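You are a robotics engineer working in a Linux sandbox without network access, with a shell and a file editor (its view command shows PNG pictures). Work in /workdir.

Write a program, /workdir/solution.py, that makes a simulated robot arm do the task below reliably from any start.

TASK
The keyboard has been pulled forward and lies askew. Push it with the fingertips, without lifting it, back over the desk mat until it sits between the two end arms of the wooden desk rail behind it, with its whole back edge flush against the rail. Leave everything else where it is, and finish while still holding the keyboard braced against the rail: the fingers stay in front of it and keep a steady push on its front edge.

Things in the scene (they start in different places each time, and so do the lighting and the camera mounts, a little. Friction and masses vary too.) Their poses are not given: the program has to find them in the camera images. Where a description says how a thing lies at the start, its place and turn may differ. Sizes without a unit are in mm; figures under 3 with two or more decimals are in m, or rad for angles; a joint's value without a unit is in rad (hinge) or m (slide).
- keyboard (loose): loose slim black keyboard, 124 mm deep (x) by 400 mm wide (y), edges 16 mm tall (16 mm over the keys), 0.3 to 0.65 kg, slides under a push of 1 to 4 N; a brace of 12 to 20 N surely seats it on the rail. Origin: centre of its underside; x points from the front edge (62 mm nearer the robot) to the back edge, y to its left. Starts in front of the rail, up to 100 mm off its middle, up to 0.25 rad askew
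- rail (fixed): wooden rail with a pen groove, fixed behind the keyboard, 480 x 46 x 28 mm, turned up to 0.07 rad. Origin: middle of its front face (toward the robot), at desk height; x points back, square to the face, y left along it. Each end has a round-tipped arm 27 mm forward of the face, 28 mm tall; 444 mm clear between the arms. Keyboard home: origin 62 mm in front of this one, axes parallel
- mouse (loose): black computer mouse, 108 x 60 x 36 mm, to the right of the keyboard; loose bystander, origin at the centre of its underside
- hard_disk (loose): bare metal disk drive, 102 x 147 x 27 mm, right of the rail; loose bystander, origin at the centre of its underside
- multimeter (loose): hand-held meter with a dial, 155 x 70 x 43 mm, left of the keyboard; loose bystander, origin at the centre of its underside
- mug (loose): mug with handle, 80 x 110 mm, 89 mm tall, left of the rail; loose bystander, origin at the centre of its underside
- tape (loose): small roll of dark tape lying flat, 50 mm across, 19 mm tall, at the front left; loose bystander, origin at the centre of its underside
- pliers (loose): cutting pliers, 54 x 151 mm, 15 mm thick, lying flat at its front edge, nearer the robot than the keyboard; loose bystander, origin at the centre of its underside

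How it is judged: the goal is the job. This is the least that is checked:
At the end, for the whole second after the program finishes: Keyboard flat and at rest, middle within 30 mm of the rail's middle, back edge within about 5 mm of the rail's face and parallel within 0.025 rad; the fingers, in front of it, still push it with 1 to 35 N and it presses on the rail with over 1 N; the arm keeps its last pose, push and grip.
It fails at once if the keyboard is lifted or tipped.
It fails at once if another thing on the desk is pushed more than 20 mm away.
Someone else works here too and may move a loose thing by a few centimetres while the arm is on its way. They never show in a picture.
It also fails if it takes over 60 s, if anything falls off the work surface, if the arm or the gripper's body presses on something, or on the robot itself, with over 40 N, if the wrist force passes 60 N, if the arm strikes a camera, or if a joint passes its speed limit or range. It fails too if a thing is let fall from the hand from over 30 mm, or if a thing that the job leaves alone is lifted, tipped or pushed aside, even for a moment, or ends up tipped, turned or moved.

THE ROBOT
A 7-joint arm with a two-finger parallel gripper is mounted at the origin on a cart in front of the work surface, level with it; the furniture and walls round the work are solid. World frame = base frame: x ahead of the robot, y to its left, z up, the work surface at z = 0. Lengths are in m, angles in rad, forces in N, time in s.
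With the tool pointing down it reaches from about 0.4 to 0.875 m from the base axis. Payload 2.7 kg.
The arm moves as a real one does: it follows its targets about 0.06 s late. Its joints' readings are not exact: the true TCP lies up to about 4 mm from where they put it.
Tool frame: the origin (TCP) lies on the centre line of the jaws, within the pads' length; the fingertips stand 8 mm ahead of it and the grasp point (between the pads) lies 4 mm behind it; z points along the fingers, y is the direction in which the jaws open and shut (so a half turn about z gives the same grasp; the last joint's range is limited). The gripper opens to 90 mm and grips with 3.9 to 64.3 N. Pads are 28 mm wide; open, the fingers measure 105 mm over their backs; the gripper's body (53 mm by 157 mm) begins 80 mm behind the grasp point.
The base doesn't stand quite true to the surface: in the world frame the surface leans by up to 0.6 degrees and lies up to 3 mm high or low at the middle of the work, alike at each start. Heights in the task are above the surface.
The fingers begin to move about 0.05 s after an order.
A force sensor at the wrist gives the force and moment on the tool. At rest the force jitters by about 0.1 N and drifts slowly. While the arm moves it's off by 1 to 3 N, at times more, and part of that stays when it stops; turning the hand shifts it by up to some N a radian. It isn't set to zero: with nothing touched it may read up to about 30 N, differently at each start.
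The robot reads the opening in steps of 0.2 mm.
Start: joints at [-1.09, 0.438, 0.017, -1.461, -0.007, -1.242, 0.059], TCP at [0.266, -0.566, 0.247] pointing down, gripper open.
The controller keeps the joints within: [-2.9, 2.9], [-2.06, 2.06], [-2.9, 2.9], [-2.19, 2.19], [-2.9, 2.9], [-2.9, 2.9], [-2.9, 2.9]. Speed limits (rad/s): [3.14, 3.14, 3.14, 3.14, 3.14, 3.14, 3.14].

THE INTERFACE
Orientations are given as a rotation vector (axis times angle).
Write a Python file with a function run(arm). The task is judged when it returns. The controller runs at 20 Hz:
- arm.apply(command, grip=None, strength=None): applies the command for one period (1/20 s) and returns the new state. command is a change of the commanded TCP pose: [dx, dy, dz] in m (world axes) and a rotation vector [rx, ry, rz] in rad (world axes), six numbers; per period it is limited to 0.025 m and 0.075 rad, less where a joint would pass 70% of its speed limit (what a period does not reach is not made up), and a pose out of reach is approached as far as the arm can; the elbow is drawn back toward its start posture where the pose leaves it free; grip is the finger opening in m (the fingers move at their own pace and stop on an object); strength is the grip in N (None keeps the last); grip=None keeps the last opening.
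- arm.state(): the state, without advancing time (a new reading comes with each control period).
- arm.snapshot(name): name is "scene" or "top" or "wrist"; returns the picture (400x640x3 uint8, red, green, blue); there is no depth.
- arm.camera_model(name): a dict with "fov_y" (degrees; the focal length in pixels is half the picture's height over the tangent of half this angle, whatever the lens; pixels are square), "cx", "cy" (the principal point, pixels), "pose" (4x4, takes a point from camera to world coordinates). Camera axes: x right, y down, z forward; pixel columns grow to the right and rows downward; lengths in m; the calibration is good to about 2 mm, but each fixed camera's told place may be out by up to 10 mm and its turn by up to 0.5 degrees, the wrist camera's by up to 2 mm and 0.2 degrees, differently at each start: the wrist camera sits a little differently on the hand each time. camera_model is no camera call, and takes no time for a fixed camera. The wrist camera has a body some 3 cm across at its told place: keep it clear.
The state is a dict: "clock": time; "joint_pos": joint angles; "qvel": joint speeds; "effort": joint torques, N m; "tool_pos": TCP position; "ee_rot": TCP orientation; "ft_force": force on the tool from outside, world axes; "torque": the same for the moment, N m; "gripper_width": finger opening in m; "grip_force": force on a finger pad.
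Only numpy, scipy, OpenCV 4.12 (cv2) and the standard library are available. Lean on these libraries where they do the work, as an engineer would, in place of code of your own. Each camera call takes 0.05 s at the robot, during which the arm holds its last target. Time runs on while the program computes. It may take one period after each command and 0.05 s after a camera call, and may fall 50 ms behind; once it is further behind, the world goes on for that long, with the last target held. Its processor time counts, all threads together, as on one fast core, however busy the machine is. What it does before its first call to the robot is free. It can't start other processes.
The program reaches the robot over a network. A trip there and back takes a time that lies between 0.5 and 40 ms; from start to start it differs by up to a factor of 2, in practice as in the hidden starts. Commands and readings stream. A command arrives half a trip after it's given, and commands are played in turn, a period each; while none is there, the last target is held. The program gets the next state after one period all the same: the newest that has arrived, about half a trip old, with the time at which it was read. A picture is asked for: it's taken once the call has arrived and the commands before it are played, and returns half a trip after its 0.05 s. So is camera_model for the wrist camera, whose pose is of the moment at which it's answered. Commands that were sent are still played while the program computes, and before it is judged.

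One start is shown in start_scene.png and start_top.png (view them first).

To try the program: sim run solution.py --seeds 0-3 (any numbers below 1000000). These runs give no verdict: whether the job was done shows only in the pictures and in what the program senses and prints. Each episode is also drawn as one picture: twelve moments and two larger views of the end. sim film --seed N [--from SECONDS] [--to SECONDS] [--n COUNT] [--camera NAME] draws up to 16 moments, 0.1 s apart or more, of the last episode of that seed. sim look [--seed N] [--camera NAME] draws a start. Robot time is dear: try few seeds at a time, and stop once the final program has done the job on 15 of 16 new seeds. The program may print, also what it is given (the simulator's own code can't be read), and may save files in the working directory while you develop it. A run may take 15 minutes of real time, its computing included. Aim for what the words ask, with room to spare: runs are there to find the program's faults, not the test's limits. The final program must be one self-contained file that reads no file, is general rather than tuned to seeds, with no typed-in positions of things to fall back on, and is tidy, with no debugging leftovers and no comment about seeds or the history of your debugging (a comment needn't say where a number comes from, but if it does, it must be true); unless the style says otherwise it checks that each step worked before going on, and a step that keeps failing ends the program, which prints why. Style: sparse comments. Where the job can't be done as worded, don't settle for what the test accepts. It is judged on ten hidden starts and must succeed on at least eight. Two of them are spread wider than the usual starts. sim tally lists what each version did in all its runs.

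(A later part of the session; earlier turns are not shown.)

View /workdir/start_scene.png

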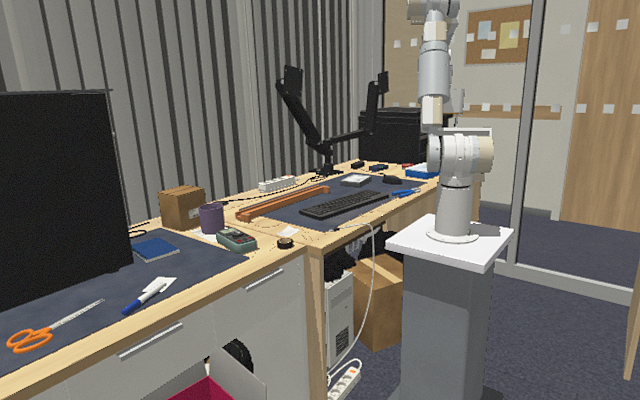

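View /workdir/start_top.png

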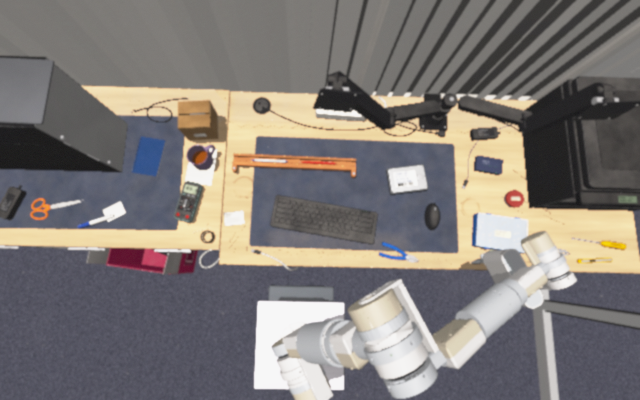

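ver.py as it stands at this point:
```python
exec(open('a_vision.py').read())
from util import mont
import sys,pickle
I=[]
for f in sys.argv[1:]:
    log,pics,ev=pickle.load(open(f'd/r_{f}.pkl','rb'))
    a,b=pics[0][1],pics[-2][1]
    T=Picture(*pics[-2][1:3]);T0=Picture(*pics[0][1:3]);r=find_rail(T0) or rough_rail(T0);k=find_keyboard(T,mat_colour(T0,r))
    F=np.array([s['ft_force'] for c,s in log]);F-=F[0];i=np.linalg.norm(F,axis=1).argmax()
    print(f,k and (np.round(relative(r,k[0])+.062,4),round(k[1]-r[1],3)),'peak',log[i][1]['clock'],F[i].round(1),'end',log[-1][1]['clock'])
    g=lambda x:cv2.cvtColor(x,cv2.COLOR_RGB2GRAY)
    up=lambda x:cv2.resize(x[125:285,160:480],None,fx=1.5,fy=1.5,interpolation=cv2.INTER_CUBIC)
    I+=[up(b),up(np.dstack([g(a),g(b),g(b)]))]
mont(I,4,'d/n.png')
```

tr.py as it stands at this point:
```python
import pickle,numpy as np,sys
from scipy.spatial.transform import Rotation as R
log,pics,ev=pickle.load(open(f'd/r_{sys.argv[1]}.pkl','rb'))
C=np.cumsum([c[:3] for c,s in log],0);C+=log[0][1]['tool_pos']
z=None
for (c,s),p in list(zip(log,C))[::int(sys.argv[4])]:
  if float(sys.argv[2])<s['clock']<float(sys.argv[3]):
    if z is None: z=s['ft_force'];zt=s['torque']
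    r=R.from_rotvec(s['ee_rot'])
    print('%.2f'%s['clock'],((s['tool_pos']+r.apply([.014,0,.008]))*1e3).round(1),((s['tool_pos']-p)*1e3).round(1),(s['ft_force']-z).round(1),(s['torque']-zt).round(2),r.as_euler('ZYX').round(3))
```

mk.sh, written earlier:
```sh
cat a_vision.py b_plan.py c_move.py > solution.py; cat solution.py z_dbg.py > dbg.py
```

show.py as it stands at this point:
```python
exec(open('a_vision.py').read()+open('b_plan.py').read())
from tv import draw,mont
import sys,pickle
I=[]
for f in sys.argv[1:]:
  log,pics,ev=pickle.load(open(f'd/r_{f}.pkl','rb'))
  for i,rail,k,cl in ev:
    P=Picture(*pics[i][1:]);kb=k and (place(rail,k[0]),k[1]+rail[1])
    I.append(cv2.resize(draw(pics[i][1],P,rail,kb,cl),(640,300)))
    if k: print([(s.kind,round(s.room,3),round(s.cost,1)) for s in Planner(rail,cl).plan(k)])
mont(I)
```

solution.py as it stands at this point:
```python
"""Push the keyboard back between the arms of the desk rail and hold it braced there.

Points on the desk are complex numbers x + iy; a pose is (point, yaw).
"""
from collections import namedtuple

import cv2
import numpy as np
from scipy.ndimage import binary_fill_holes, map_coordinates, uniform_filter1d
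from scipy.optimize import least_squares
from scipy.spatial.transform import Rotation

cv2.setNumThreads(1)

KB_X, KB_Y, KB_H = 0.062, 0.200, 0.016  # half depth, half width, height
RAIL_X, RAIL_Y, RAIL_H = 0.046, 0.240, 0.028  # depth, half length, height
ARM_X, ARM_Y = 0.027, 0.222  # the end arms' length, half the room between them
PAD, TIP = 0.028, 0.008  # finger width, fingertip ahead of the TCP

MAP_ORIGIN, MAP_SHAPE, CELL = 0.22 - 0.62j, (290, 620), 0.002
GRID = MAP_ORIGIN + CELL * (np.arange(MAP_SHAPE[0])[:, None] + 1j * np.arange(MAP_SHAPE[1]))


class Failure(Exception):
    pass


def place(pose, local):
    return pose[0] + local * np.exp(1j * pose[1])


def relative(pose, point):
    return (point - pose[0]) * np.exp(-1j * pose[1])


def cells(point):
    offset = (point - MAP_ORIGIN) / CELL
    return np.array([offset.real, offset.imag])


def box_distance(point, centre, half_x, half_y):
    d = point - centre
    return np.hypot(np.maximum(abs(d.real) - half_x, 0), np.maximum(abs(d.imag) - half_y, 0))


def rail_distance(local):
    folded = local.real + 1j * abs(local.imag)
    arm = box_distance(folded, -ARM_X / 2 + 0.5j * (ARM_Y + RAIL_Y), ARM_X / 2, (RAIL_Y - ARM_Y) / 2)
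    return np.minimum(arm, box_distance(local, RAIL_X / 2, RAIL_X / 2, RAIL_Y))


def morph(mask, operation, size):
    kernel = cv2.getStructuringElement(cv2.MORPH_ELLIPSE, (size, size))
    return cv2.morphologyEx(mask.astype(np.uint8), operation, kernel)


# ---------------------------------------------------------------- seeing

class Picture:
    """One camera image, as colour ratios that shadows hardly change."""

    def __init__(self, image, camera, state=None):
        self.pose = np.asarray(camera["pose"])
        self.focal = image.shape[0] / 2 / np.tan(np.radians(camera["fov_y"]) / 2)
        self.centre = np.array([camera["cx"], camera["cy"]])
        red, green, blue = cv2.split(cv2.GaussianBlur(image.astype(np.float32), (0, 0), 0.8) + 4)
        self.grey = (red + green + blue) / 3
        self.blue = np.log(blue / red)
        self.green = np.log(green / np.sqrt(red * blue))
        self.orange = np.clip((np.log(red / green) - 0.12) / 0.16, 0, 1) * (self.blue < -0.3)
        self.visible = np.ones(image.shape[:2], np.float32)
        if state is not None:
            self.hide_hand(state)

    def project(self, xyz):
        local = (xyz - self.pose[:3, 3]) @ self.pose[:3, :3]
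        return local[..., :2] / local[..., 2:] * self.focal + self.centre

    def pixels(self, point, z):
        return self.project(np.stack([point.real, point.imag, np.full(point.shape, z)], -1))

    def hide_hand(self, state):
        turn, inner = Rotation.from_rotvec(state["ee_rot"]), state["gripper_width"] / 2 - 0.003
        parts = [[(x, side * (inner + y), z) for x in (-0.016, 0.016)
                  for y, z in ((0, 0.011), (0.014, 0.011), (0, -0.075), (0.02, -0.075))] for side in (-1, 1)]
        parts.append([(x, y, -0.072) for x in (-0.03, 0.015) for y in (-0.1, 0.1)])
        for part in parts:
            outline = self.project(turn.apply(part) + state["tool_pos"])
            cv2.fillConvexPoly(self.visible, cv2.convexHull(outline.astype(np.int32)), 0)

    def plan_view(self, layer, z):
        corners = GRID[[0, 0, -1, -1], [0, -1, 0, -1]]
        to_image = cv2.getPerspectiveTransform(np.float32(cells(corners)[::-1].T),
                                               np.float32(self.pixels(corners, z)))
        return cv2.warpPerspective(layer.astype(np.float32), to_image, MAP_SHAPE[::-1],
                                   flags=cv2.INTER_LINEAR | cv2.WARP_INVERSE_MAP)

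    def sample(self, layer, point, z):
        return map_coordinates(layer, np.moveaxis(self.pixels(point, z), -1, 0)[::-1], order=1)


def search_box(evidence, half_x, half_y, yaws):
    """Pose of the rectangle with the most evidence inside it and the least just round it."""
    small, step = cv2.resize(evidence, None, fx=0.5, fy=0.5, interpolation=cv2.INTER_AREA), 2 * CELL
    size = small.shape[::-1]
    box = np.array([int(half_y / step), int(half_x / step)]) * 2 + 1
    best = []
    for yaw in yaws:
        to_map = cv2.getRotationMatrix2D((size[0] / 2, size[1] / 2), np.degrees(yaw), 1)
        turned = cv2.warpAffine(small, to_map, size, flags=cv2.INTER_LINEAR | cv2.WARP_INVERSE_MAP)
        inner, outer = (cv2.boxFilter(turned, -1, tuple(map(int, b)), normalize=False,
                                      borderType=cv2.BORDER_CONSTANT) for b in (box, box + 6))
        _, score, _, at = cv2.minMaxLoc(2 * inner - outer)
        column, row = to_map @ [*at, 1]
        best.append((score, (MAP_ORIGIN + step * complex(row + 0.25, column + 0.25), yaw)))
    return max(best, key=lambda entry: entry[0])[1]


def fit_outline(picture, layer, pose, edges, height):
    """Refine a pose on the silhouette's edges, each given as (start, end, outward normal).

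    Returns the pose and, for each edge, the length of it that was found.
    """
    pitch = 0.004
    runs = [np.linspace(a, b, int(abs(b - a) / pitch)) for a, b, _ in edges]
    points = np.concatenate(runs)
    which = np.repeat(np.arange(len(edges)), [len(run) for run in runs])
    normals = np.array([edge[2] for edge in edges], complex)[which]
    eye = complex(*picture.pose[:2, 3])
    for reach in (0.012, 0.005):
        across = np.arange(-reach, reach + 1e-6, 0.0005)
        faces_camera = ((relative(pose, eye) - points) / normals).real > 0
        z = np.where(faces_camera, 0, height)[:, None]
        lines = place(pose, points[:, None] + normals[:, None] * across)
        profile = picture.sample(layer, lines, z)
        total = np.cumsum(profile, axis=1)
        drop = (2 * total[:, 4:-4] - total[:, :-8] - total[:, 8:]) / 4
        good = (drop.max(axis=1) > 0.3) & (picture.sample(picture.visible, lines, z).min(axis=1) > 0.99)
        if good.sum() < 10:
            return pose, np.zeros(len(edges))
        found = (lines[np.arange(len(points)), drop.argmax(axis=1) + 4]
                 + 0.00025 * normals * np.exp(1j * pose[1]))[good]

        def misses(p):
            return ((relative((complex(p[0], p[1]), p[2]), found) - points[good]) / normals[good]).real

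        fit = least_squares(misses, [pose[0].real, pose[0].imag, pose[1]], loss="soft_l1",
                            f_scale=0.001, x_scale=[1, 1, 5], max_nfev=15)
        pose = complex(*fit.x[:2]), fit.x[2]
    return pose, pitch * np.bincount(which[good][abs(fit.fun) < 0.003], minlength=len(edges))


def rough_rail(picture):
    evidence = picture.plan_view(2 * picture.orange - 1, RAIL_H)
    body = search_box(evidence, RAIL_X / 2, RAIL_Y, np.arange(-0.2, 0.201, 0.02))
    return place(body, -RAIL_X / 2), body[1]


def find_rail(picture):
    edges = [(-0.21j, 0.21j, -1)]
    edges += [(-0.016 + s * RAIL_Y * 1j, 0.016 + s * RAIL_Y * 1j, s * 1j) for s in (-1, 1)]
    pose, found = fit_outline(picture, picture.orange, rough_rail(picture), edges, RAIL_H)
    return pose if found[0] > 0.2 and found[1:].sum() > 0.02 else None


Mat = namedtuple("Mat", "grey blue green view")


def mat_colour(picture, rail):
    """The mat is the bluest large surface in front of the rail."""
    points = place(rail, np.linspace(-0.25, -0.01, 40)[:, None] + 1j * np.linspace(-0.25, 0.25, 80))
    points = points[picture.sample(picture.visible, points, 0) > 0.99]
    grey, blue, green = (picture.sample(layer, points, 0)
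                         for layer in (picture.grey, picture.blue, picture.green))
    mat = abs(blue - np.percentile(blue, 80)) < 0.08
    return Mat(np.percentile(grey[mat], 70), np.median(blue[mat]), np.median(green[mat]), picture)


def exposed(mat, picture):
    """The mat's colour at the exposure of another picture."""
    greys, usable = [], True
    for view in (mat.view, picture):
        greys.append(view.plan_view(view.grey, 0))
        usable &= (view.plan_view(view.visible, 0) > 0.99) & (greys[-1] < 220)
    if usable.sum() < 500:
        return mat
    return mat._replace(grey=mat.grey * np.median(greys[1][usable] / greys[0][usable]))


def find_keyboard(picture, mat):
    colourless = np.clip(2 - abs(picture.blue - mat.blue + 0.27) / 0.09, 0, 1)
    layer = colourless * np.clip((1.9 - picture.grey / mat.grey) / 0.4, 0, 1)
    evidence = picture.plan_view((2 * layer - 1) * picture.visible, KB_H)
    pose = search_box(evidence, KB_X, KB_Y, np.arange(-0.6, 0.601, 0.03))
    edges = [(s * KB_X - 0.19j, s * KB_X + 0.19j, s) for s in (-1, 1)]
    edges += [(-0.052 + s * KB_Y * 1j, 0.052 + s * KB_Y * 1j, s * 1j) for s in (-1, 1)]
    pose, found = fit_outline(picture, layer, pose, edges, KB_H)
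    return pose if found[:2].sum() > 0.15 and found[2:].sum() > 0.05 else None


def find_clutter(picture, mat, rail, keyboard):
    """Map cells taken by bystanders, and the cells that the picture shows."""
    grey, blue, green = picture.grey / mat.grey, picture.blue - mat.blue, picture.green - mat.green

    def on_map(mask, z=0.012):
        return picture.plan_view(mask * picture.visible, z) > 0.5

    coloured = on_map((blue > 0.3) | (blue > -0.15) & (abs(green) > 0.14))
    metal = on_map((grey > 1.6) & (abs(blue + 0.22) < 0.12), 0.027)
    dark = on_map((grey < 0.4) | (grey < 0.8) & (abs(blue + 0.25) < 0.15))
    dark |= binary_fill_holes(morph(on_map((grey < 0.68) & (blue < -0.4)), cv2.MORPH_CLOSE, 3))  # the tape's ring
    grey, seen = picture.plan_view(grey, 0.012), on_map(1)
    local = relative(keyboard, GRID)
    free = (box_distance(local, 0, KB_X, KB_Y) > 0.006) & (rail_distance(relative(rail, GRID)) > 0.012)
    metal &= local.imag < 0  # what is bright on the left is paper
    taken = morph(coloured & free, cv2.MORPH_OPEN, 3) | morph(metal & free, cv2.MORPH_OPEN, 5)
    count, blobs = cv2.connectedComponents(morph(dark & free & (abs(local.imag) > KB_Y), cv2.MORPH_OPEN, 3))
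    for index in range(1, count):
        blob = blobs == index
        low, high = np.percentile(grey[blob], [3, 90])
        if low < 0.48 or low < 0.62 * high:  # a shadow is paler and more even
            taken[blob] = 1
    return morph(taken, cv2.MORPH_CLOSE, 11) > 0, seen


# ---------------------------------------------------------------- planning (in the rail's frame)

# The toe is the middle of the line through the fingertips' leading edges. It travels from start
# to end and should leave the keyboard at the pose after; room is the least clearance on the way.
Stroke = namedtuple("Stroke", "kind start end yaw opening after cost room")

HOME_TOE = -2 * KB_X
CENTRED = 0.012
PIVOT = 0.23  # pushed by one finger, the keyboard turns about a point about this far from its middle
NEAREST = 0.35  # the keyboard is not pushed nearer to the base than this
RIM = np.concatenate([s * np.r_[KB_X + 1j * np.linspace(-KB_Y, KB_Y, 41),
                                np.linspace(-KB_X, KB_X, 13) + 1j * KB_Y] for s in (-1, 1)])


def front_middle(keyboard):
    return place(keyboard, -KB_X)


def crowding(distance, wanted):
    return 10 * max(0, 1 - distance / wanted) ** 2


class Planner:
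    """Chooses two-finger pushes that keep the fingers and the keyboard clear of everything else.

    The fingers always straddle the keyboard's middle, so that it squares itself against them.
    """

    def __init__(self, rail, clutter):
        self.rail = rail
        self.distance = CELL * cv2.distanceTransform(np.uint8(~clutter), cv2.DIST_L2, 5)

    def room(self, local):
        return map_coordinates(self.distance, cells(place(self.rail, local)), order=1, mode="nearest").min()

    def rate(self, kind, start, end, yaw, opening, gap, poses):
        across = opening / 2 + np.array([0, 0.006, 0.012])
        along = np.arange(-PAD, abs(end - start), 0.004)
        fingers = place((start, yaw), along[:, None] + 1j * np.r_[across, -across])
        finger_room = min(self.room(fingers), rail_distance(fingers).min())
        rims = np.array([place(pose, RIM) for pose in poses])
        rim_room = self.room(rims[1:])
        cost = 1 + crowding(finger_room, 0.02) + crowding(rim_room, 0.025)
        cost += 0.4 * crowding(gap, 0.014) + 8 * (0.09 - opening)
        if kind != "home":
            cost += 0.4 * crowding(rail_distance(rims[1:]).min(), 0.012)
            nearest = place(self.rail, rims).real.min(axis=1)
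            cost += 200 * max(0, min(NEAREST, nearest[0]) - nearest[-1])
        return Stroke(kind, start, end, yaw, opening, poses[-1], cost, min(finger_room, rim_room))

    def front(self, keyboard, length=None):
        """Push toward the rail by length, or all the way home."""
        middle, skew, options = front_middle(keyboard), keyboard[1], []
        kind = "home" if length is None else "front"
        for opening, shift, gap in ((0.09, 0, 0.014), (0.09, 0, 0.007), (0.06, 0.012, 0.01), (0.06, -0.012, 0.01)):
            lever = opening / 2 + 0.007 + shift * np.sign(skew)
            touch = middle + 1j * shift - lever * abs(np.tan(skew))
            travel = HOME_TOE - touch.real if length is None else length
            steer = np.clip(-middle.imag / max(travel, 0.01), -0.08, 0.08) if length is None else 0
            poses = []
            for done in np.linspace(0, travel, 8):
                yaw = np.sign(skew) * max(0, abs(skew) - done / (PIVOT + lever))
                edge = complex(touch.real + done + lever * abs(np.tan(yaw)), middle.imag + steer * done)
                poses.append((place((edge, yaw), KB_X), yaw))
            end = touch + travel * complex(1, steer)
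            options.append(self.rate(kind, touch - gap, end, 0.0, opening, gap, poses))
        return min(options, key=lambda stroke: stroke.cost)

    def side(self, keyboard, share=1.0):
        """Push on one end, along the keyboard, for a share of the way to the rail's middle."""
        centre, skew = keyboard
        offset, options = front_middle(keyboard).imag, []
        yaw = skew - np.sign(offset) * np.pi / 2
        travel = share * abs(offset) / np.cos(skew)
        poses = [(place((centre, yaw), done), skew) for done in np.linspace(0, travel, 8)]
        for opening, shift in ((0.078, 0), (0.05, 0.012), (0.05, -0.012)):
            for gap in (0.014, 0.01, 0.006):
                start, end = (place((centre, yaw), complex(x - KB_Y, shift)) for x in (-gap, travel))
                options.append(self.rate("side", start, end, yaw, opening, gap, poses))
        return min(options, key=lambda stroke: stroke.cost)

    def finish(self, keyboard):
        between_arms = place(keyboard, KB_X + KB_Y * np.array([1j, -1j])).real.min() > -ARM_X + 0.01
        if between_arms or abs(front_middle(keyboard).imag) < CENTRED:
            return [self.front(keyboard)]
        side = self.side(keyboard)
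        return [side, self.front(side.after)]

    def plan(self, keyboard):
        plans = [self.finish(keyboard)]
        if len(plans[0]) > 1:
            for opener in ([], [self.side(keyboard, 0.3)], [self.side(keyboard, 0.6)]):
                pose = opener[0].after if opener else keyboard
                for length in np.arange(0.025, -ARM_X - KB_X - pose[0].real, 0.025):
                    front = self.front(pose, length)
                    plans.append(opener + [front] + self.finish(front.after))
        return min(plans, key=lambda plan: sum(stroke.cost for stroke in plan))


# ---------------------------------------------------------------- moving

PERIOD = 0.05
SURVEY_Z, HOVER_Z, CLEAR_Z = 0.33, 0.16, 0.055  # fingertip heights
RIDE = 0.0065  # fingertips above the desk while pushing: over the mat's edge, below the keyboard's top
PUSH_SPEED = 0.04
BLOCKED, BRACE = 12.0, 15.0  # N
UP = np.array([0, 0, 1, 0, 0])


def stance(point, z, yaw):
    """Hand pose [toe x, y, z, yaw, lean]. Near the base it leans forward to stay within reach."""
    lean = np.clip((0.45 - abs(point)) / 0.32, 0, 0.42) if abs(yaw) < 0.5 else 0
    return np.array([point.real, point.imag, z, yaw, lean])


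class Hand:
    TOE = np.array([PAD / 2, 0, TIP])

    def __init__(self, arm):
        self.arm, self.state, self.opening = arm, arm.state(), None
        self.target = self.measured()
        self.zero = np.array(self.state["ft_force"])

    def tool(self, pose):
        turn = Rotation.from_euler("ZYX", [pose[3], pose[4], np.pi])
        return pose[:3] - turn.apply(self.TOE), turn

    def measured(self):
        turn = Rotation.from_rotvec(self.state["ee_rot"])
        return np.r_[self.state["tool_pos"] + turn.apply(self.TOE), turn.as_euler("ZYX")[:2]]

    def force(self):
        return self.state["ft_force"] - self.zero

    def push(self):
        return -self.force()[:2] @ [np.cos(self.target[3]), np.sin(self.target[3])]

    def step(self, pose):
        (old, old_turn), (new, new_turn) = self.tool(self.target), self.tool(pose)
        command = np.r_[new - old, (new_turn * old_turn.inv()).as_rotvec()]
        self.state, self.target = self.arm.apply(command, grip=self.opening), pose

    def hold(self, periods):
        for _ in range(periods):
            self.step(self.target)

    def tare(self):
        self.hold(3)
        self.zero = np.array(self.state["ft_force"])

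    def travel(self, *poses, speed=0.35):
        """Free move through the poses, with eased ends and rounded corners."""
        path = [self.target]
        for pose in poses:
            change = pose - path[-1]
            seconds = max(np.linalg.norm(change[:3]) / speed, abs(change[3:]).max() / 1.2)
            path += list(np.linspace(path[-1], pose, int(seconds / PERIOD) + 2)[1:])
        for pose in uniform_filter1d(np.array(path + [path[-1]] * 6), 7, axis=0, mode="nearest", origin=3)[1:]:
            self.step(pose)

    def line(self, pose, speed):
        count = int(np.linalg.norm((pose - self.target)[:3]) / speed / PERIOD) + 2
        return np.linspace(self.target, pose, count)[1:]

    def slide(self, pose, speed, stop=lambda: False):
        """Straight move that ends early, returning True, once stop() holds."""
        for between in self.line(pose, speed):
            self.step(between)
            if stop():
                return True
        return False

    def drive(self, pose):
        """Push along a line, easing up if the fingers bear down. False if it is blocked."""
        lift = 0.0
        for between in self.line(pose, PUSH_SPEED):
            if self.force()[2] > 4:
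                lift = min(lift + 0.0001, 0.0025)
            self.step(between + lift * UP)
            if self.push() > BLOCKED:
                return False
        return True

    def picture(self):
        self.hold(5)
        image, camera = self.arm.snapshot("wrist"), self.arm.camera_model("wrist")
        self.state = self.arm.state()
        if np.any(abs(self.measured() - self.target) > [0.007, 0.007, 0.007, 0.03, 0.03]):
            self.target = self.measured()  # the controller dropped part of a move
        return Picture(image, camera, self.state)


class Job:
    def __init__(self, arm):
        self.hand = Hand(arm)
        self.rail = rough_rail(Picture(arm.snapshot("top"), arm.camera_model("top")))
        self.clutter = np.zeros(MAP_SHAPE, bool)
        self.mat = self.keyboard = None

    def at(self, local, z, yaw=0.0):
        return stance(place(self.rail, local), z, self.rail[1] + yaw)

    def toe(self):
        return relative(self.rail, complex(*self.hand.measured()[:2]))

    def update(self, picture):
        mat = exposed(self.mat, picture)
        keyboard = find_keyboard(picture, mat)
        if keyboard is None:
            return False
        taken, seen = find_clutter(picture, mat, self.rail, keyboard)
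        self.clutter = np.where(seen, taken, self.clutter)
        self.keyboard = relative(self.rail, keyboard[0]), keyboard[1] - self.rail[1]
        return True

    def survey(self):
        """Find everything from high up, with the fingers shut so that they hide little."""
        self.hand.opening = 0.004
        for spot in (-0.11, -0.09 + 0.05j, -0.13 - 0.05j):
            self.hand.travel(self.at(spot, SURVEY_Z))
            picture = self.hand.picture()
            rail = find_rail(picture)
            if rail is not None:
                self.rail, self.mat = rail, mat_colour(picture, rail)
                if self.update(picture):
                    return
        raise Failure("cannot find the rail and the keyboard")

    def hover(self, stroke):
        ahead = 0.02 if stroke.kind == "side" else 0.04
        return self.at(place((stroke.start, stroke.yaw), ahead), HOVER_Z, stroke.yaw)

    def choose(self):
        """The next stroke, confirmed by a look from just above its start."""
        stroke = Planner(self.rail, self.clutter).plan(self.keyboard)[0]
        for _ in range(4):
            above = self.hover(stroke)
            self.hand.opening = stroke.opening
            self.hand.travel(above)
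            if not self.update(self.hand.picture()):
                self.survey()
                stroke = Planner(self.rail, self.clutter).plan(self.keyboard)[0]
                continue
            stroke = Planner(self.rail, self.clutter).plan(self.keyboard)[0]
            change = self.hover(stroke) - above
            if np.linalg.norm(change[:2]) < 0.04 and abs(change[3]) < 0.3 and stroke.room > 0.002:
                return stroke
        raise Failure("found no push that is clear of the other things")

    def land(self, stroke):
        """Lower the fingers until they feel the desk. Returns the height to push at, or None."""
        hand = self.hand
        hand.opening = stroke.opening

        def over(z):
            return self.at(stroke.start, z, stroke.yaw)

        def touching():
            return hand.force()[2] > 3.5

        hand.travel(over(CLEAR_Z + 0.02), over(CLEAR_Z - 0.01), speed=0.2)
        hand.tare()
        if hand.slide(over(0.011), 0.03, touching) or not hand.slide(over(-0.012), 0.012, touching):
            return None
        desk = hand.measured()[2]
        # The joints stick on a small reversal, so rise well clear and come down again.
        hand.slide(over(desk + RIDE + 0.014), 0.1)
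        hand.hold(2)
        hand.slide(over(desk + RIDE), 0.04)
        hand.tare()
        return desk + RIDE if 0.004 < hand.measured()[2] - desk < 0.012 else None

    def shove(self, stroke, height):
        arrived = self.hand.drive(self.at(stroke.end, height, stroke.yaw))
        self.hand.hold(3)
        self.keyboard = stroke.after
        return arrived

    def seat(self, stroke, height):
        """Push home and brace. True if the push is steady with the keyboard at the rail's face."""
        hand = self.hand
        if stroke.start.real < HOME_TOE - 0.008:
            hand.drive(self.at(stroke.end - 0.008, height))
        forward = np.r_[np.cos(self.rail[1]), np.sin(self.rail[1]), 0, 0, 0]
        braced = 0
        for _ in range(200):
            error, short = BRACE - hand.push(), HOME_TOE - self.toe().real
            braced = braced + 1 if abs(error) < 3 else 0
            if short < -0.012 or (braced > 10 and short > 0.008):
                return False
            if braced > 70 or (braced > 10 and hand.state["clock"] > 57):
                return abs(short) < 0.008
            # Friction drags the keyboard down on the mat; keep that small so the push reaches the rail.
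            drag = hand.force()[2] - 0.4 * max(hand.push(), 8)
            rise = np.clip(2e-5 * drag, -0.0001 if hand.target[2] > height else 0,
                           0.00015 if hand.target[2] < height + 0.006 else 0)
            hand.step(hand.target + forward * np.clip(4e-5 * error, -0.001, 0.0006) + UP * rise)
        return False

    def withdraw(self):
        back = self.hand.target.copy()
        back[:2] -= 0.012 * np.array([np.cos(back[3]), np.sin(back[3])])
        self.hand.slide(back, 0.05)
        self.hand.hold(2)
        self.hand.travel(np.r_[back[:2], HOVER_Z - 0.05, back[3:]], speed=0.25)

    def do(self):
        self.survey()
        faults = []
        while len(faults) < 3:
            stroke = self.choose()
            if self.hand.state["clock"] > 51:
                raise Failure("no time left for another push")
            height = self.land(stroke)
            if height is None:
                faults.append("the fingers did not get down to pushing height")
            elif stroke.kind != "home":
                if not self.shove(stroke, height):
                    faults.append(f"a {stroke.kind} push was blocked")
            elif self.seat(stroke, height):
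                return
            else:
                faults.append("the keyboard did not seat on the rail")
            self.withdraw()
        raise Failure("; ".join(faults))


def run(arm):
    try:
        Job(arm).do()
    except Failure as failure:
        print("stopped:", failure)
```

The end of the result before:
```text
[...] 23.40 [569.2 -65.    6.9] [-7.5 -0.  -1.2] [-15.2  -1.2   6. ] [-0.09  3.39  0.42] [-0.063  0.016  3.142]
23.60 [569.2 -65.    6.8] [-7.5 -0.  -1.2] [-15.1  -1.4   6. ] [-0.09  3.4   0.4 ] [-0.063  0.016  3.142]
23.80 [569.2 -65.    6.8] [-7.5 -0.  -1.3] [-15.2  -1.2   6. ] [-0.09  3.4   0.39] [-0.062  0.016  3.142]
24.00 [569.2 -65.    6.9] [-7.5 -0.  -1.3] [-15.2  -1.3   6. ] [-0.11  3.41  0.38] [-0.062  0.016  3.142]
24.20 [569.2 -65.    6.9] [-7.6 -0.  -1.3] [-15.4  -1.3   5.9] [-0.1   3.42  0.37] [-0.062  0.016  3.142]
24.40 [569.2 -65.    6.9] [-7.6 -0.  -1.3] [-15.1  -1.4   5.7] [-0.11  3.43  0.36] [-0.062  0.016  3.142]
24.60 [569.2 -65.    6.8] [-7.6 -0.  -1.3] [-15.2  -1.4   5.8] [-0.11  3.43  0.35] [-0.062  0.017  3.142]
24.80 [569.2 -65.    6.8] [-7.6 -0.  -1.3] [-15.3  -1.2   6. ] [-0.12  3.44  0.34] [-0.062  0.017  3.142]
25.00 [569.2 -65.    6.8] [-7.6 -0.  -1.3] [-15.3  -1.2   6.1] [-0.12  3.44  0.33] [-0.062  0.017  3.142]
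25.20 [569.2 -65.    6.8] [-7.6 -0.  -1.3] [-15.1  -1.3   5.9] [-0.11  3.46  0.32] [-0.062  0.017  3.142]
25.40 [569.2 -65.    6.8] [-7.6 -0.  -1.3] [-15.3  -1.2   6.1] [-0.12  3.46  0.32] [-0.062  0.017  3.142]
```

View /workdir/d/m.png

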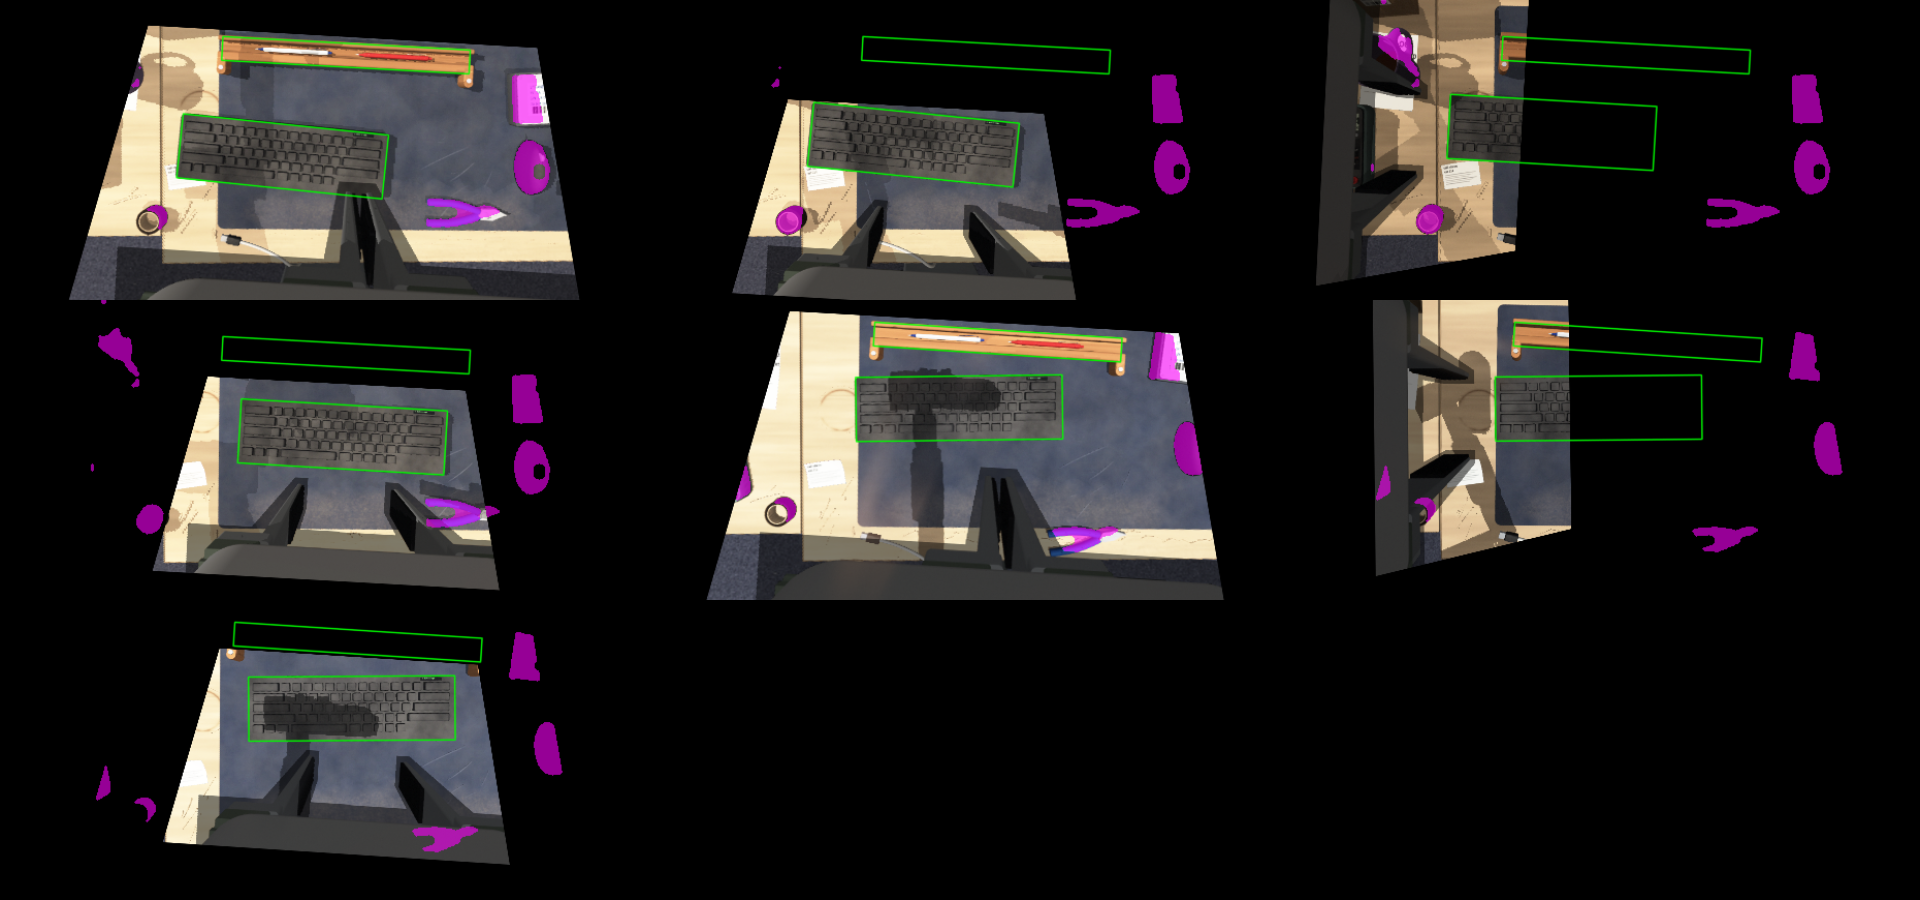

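```bash
cd /workdir; python3 - <<'E'
s=open('b_plan.py').read()
a=s.index("        along = np.arange(-PAD");b=s.index("        finger_room")
s=s[:a]+'''        tips = (np.linspace(-PAD, 0, 5)[:, None] + 1j * np.r_[across, -across]).ravel()
        fingers = place((np.linspace(start, end, int(abs(end - start) / 0.01) + 2)[:, None], yaw), tips)
'''+s[b:]
a=s.index("    def front(");b=s.index("    def side(")
s=s[:a]+'''    def front(self, keyboard, length=None, slant=0.08):
        """Push toward the rail by length, or all the way home, heading up to slant toward its middle."""
        middle, skew, options = front_middle(keyboard), keyboard[1], []
        kind = "home" if length is None else "front"
        steer = np.clip(-middle.imag / max(length or HOME_TOE - middle.real, 0.01), -slant, slant)
        heading = complex(1, steer)
        for opening, shift, gap in ((0.09, 0, 0.014), (0.09, 0, 0.007), (0.06, 0.012, 0.01), (0.06, -0.012, 0.01)):
            shift -= steer * KB_X
            lever = opening / 2 + 0.007 + shift * np.sign(skew)
            touch = middle + 1j * shift - lever * abs(np.tan(skew))
            travel = length or HOME_TOE - touch.real
            poses = []
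            for done in np.linspace(0, travel, 8):
                yaw = np.sign(skew) * max(0, abs(skew) - done / (PIVOT + lever))
                edge = touch + done * heading - 1j * shift + lever * abs(np.tan(yaw))
                poses.append((place((edge, yaw), KB_X), yaw))
            options.append(self.rate(kind, touch - gap * heading, touch + travel * heading,
                                     0.0, opening, gap, poses))
        best = min(options, key=lambda stroke: stroke.cost)
        return best._replace(cost=best.cost + 2 * slant)

'''+s[b:]
s=s.replace('''                    front = self.front(pose, length)
                    plans.append(opener + [front] + self.finish(front.after))
''','''                    for front in (self.front(pose, length), self.front(pose, length, slant=0.5)):
                        plans.append(opener + [front] + self.finish(front.after))
''')
open('b_plan.py','w').write(s)
E
sh mk.sh; time python3 show.py a55c09 dff799 436857 cd5ade
cat > x2.py <<'E'

_plan=Planner.plan
_n=[0]
def plan(self,k):
    _n[0]+=1
    return [self.front(k,None,0.0)] if _n[0]<=2 else _plan(self,k)
Planner.plan=plan
E
cat solution.py x2.py z_dbg.py > x.py; sim run x.py --seeds 19 | tee d/out;  sim run dbg.py --seeds 16 | tee -a d/out;R=$(grep -o 'r_[0-9a-f]*' d/out | cut -c3-); python3 show.py $R; python3 ver.py $R
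```

View /workdir/d/m.png

```text
[('side', np.float32(0.009), np.float32(5.7)), ('home', np.float32(0.045), 1.2)]
[('side', np.float32(0.006), np.float32(7.6)), ('home', np.float32(0.066), 1.2)]
[('home', np.float32(0.064), 1.2)]
[('front', np.float32(0.035), 1.2), ('side', np.float64(0.036), 1.1), ('home', np.float32(0.053), 1.2)]
[('front', np.float32(0.047), 1.2), ('side', np.float32(0.04), 1.1), ('home', np.float32(0.048), 1.2)]
[('side', np.float64(0.039), 1.1), ('home', np.float32(0.051), 1.2)]
[('home', np.float32(0.051), 1.2)]
[('front', np.float32(0.062), 1.2), ('side', np.float32(0.027), 1.1), ('home', np.float32(0.04), 1.2)]
[('front', np.float32(0.068), 1.2), ('side', np.float32(0.035), 1.1), ('home', np.float32(0.059), 1.2)]
[('side', np.float32(0.032), 1.1), ('home', np.float32(0.059), 1.2)]
[('home', np.float32(0.058), 1.2)]
[('side', np.float64(0.04), 1.1), ('home', np.float32(0.061), 1.2)]
[('side', np.float32(0.041), 1.1), ('home', np.float32(0.061), 1.2)]
[('home', np.float32(0.059), 1.2)]
seed 19: ran (34.59 s, 0.24 s of it while the program computed)
  peaks (forces smoothed over 0.04 s; joint_speed as a share of its limit): {'wrist_N': 22.39, 'joint_speed': 0.47}
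  printed:
      2.5 update (True, array([-0.1094,  0.0662,  0.0773]), 'mid y 0.0614')
      3.7 update (True, array([-0.1105,  0.0673,  0.078 ]), 'mid y 0.0624')
      3.7 choose home [-0.19 +0.062j -0.124+0.062j] op 0.090 after [-0.062+0.062j  0.   +0.j   ] room 0.124
      7.9 land 0.0065 at 0.0087 q [ 0.09  0.51 -0.02 -2.01  0.02 -0.61  0.12]
      9.8 seat (False, array([-15. ,   4.9,  12.7]), np.complex128(-0.1442+0.0617j), np.float64(0.0069))
     12.8 update (True, array([-0.0775,  0.0667,  0.0741]), 'mid y 0.0621')
     12.8 choose side [-0.105+0.279j -0.1  +0.203j] op 0.050 after [-0.073+0.005j  0.074+0.j   ] room 0.037
     17.0 land 0.006 at 0.0091 q [ 0.43  0.72 -0.03 -1.59  0.03 -0.83  1.95]
     19.1 shove (True, array([ 0.1,  0.7, -0.3]), np.float64(0.007))
     22.1 update (True, array([-0.0769,  0.003 ,  0.0623]), 'mid y -0.0009')
     22.1 choose home [-0.156-0.005j -0.124-0.003j] op 0.090 after [-0.062+0.j  0.   +0.j] room 0.098
     26.3 land 0.0061 at 0.0084 q [-0.05  0.56 -0.01 -1.92  0.01 -0.65 -0.01]
     32.1 seat (np.True_, array([-14.8,   2. ,   5.9]), np.complex128(-0.1258-0.0039j), np.float64(0.0068))
    force change over last s [-0.1  0.2  0.2]
    d/r_fecfaa.pkl
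seed 19 drawn, picture: /workdir/pics/film_21_19.png
1 run
seed 16: ran (34.03 s, 0.33 s of it while the program computed)
  peaks (forces smoothed over 0.04 s; joint_speed as a share of its limit): {'wrist_N': 20.05, 'joint_speed': 0.5}; upsets: ['keyboard was moved 20 mm at 3.4 s']
  printed:
      2.4 update (True, array([-0.1844, -0.0984,  0.1582]), 'mid y -0.1081')
      4.6 update (True, array([-0.1607, -0.1054,  0.1465]), 'mid y -0.1145')
      4.6 choose side [-0.142-0.311j -0.16 -0.191j] op 0.050 after [-0.178+0.009j  0.147+0.j   ] room 0.006
      9.2 land 0.0037 at 0.0067 q [-0.6   0.7   0.04 -1.64 -0.03 -0.8  -2.24]
     12.4 shove (True, array([ 0.3, -1. ,  0.9]), np.float64(0.0046))
     15.5 update (True, array([-0.1801,  0.0123,  0.1474]), 'mid y 0.0032')
     15.5 choose home [-0.263+0.005j -0.124+0.001j] op 0.090 after [-0.062-0.j  0.   +0.j] room 0.063
     19.9 land 0.005 at 0.0072 q [ 0.18  0.5  -0.24 -2.11  0.17 -0.7  -0.16]
     31.6 seat (np.True_, array([-14.9,   0.3,   6. ]), np.complex128(-0.1241+0.0009j), np.float64(0.005))
    force change over last s [-0.1 -0.2 -0.1]
    d/r_8ba074.pkl
seed 16 drawn, picture: /workdir/pics/film_22_16.png
1 run
[('side', np.float64(0.043), 1.1), ('home', np.float32(0.097), 1.2)]
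[('side', np.float64(0.044), 1.1), ('home', np.float32(0.097), 1.2)]
[('side', np.float64(0.037), np.float64(5.3)), ('home', np.float32(0.1), 1.2)]
[('home', np.float32(0.098), 1.2)]
[('side', np.float32(0.009), np.float32(5.7)), ('home', np.float32(0.045), 1.2)]
[('side', np.float32(0.006), np.float32(7.6)), ('home', np.float32(0.066), 1.2)]
[('home', np.float32(0.063), 1.2)]
fecfaa (np.complex128(-0.0061+0.0004j), np.float64(-0.001)) peak 9.3417 [-17.7   2.7  15.8] end 33.0917
8ba074 (np.complex128(-0.002+0.0004j), np.float64(-0.007)) peak 27.95 [-19.4   1.1   4.6] end 32.55

real	0m2.599s
user	0m2.446s
sys	0m0.134s
```

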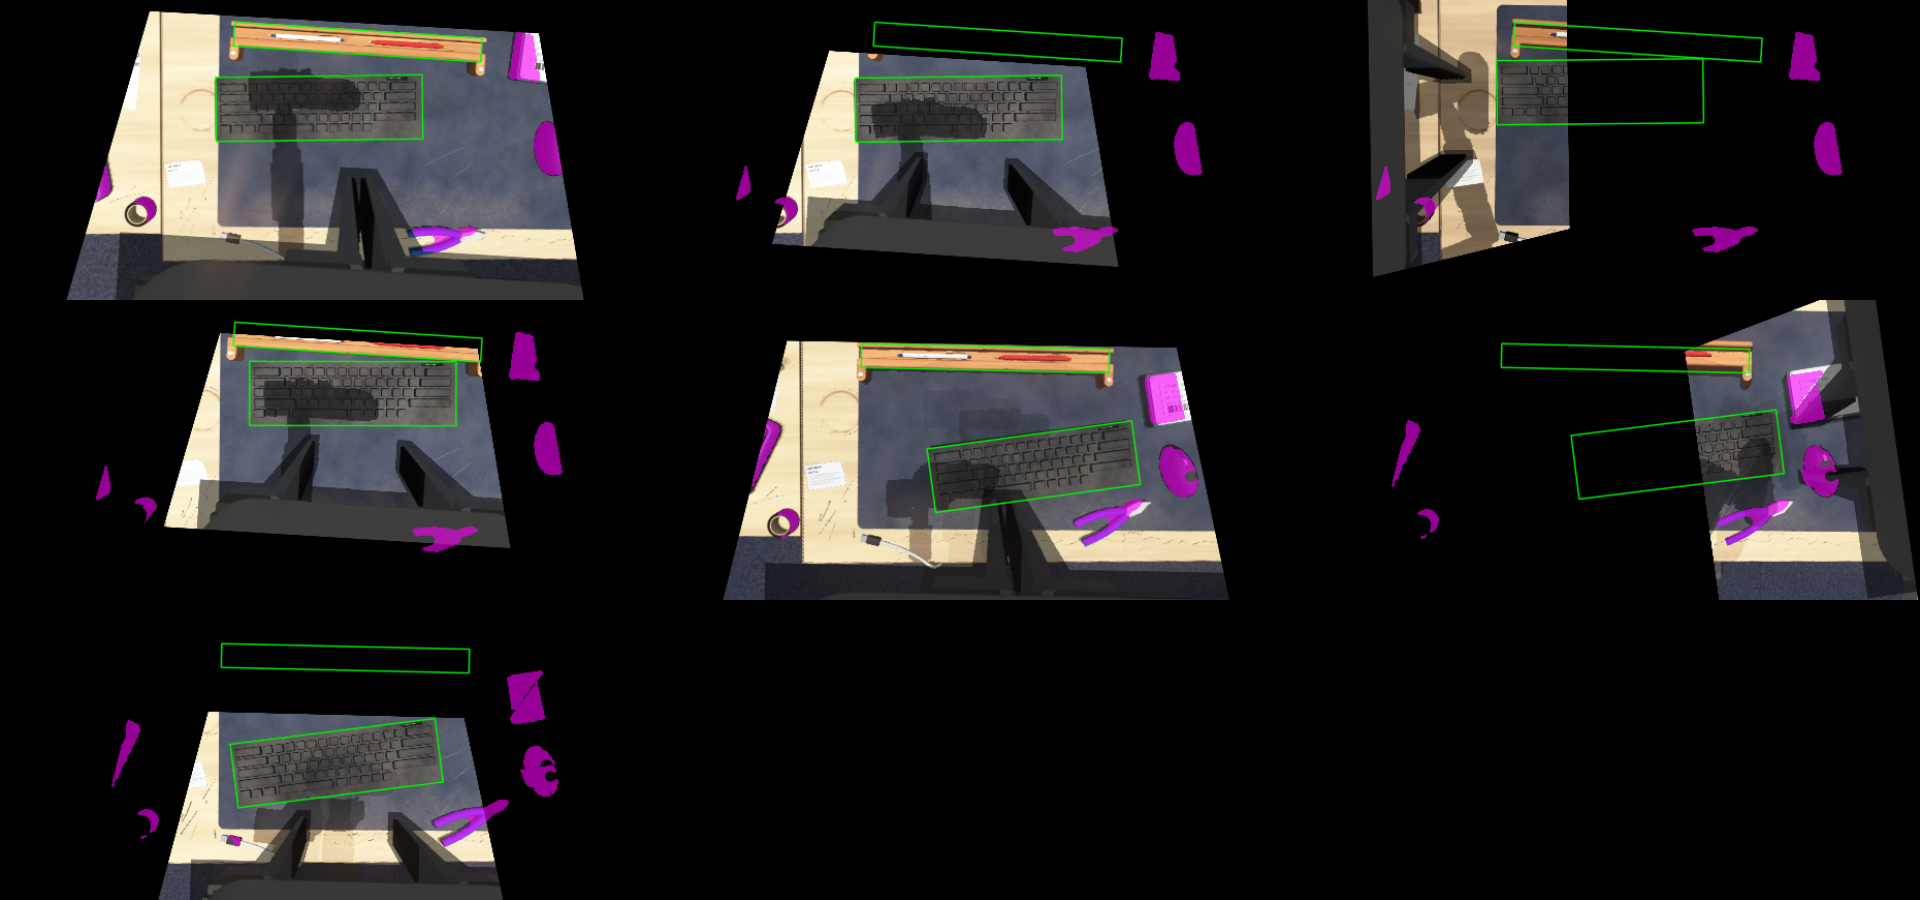

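```bash
cd /workdir; python3 tr.py 8ba074 22.8 32 4; cat > t4.py <<'E'
exec(open('a_vision.py').read()+open('b_plan.py').read())
import pickle
log,pics,ev=pickle.load(open('d/r_8ba074.pkl','rb'))
i,rail,k,cl=ev[1];P=Planner(rail,cl)
for L in (.025,.05,.07):
  for sl in (.08,.5):
    f=P.front(k,L,sl);print(L,sl,[(s.kind,round(float(s.room),3),round(float(s.cost),1)) for s in [f]+P.finish(f.after)],np.round(f.after,3))
E
python3 t4.py
```

```text
22.85 [515.6 -44.7   5.9] [-1.9 -0.3  0.9] [0. 0. 0.] [0. 0. 0.] [-0.023  0.017 -3.142]
23.05 [523.5 -45.1   5.9] [-1.9 -0.3  1. ] [-0.6 -0.1  0.7] [-0.04  0.02 -0.  ] [-0.022  0.007 -3.142]
23.25 [531.4 -45.6   6. ] [-0.5 -0.4  1. ] [0.3 0.2 0.9] [-0.05 -0.05 -0.  ] [-2.200e-02 -2.000e-03  3.142e+00]
23.45 [534.3 -45.7   5.9] [ 0.2 -0.5  0.9] [-0.3 -0.1  1.6] [-0.05  0.03  0.01] [-0.022 -0.004  3.141]
23.65 [537.1 -45.8   5.9] [ 0.8 -0.6  0.9] [-0.3 -0.   1. ] [-0.04  0.02  0.  ] [-0.022 -0.006  3.141]
23.85 [538.5 -45.8   5.9] [ 0.1 -0.5  0.9] [-0.4  0.3  1.1] [-0.09  0.02 -0.  ] [-2.200e-02 -3.000e-03  3.141e+00]
24.05 [539.4 -45.9   5.8] [-1.  -0.5  0.8] [-3.4 -0.1  3.7] [0.04 0.57 0.15] [-0.022 -0.     3.141]
24.25 [539.4 -45.9   5.7] [-2.4 -0.5  0.6] [-6.2  0.2  6.6] [0.11 1.19 0.21] [-2.200e-02  3.000e-03 -3.142e+00]
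24.45 [539.4 -45.9   5.7] [-3.4 -0.5  0.2] [-8.3  0.4  8.4] [0.18 1.56 0.23] [-0.022  0.006 -3.141]
24.65 [539.4 -45.9   5.6] [-4.2 -0.5 -0.3] [-9.7  0.6 10.8] [0.29 1.85 0.24] [-0.022  0.008 -3.141]
24.85 [539.4 -45.9   5.6] [-4.8 -0.5 -0.9] [-10.7   1.   13.3] [0.43 2.04 0.25] [-0.022  0.01  -3.141]
25.05 [539.4 -45.9   5.4] [-5.2 -0.5 -1.7] [-10.8   1.1  12.7] [0.39 2.07 0.26] [-0.022  0.012 -3.142]
25.25 [539.4 -45.9   5.3] [-5.7 -0.4 -2.4] [-11.2   1.2  13.3] [0.41 2.16 0.26] [-0.022  0.013 -3.142]
25.45 [539.4 -45.9   5.1] [-6.  -0.4 -3.1] [-11.5   1.   13.2] [0.43 2.16 0.25] [-0.022  0.015  3.142]
25.65 [539.3 -45.9   4.9] [-6.5 -0.4 -3.9] [-11.    1.   12.8] [0.4  2.07 0.25] [-0.022  0.016  3.141]
25.85 [539.3 -45.9   4.9] [-6.9 -0.4 -4.5] [-11.3   1.1  12.3] [0.41 2.19 0.25] [-0.022  0.018  3.141]
26.05 [539.3 -45.9   5. ] [-7.3 -0.4 -5. ] [-11.2   0.6   8.2] [0.31 2.19 0.26] [-0.022  0.019  3.141]
26.25 [539.3 -45.9   5. ] [-7.7 -0.4 -5.3] [-11.1   0.6   7.6] [0.29 2.19 0.26] [-0.022  0.02   3.141]
26.45 [539.3 -45.9   5. ] [-8.1 -0.4 -5.5] [-11.    0.7   7.1] [0.28 2.19 0.27] [-0.022  0.02   3.141]
26.65 [539.3 -45.9   5. ] [-8.6 -0.4 -5.7] [-11.1   0.6   6.4] [0.28 2.2  0.26] [-0.022  0.021  3.142]
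26.85 [539.3 -45.9   5. ] [-8.9 -0.4 -5.7] [-12.2   0.7   6.8] [0.28 2.45 0.28] [-0.022  0.022  3.142]
27.05 [539.3 -45.9   4.9] [-9.1 -0.4 -5.8] [-13.1   1.    9.9] [0.38 2.63 0.29] [-0.022  0.023 -3.142]
27.25 [539.3 -45.9   5. ] [-9.1 -0.4 -5.7] [-13.9   0.9   7.1] [0.3  2.84 0.3 ] [-0.022  0.024 -3.142]
27.45 [539.3 -45.9   5. ] [-8.9 -0.4 -5.7] [-15.3   0.8   6.7] [0.29 3.13 0.31] [-0.022  0.024 -3.141]
27.65 [539.4 -45.9   5. ] [-8.7 -0.4 -5.7] [-16.3   0.7   5.2] [0.26 3.38 0.32] [-0.022  0.024 -3.141]
27.85 [539.4 -45.9   5. ] [-8.2 -0.4 -5.5] [-17.3   0.8   3.9] [0.22 3.6  0.34] [-0.022  0.024 -3.141]
28.05 [539.3 -45.9   5. ] [-7.6 -0.4 -5.2] [-15.7   0.4   2.2] [0.15 3.31 0.33] [-0.022  0.024 -3.141]
28.25 [539.3 -45.9   5. ] [-7.4 -0.4 -4.9] [-14.7   0.2   2.5] [0.13 3.07 0.3 ] [-0.022  0.024 -3.141]
28.45 [539.3 -45.9   5. ] [-7.2 -0.4 -4.7] [-14.1   0.3   2.8] [0.12 2.93 0.3 ] [-0.022  0.025 -3.141]
28.65 [539.3 -45.9   5. ] [-7.2 -0.4 -4.5] [-14.    0.3   3.5] [0.13 2.88 0.29] [-0.022  0.025 -3.141]
28.85 [539.3 -45.9   5. ] [-7.2 -0.4 -4.4] [-13.8   0.3   3.9] [0.13 2.84 0.29] [-0.022  0.025 -3.141]
29.05 [539.3 -45.9   5. ] [-7.1 -0.4 -4.3] [-13.7   0.3   4.4] [0.14 2.83 0.28] [-0.022  0.025 -3.141]
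29.25 [539.3 -45.9   5. ] [-7.1 -0.4 -4.3] [-13.8   0.2   4.6] [0.14 2.82 0.29] [-0.022  0.025 -3.141]
29.45 [539.3 -45.9   5. ] [-7.1 -0.4 -4.2] [-13.6   0.3   4.5] [0.15 2.79 0.28] [-0.022  0.025 -3.141]
29.65 [539.3 -45.9   5. ] [-7.1 -0.4 -4.2] [-13.6   0.3   4.8] [0.14 2.8  0.28] [-0.022  0.025 -3.141]
29.85 [539.3 -45.9   5. ] [-7.2 -0.4 -4.2] [-13.6   0.5   4.9] [0.15 2.8  0.28] [-0.022  0.025 -3.141]
30.05 [539.3 -45.9   5. ] [-7.2 -0.4 -4.1] [-13.8   0.3   4.9] [0.14 2.8  0.29] [-0.022  0.025 -3.141]
30.25 [539.3 -45.9   5. ] [-7.2 -0.4 -4.1] [-13.5   0.3   4.9] [0.14 2.79 0.28] [-0.022  0.025 -3.141]
30.45 [539.3 -45.9   5. ] [-7.2 -0.4 -4.1] [-13.5   0.4   5.1] [0.15 2.79 0.28] [-0.022  0.025 -3.141]
30.65 [539.3 -45.9   5. ] [-7.2 -0.4 -4.1] [-13.7   0.4   4.9] [0.15 2.79 0.28] [-0.022  0.025 -3.141]
30.85 [539.3 -45.9   5. ] [-7.2 -0.4 -4.1] [-13.7   0.3   5. ] [0.15 2.8  0.28] [-0.022  0.025 -3.141]
31.05 [539.3 -45.9   5. ] [-7.2 -0.4 -4.1] [-13.6   0.4   5. ] [0.15 2.79 0.29] [-0.022  0.025 -3.141]
31.25 [539.3 -45.9   5. ] [-7.2 -0.4 -4.1] [-13.6   0.4   4.9] [0.15 2.79 0.28] [-0.022  0.025 -3.141]
31.45 [539.3 -45.9   5. ] [-7.2 -0.4 -4.1] [-13.7   0.4   5.1] [0.15 2.8  0.28] [-0.022  0.025 -3.141]
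31.65 [539.3 -45.9   5. ] [-7.2 -0.4 -4.1] [-13.6   0.3   5.1] [0.15 2.79 0.28] [-0.022  0.025 -3.141]
31.85 [539.3 -45.9   5. ] [-7.2 -0.4 -4.1] [-13.6   0.2   5. ] [0.14 2.78 0.28] [-0.022  0.025 -3.141]
0.025 0.08 [('front', 0.016, 2.5), ('side', 0.005, 8.2), ('home', 0.078, 1.2)] [-0.139-0.109j  0.056+0.j   ]
0.025 0.5 [('front', 0.024, 2.6), ('side', 0.005, 6.9), ('home', 0.08, 1.2)] [-0.137-0.099j  0.046+0.j   ]
0.05 0.08 [('front', 0.012, 4.1), ('side', 0.0, 11.1), ('home', 0.102, 1.2)] [-0.117-0.11j  0.   +0.j  ]
0.05 0.5 [('front', 0.024, 2.6), ('side', 0.0, 11.1), ('home', 0.106, 1.2)] [-0.113-0.089j  0.   +0.j   ]
0.07 0.08 [('front', 0.01, 5.1), ('side', 0.0, 11.5), ('home', 0.115, 1.2)] [-0.097-0.109j  0.   +0.j   ]
0.07 0.5 [('front', 0.024, 4.5), ('side', 0.01, 7.1), ('home', 0.115, 1.2)] [-0.093-0.079j  0.   +0.j   ]
```

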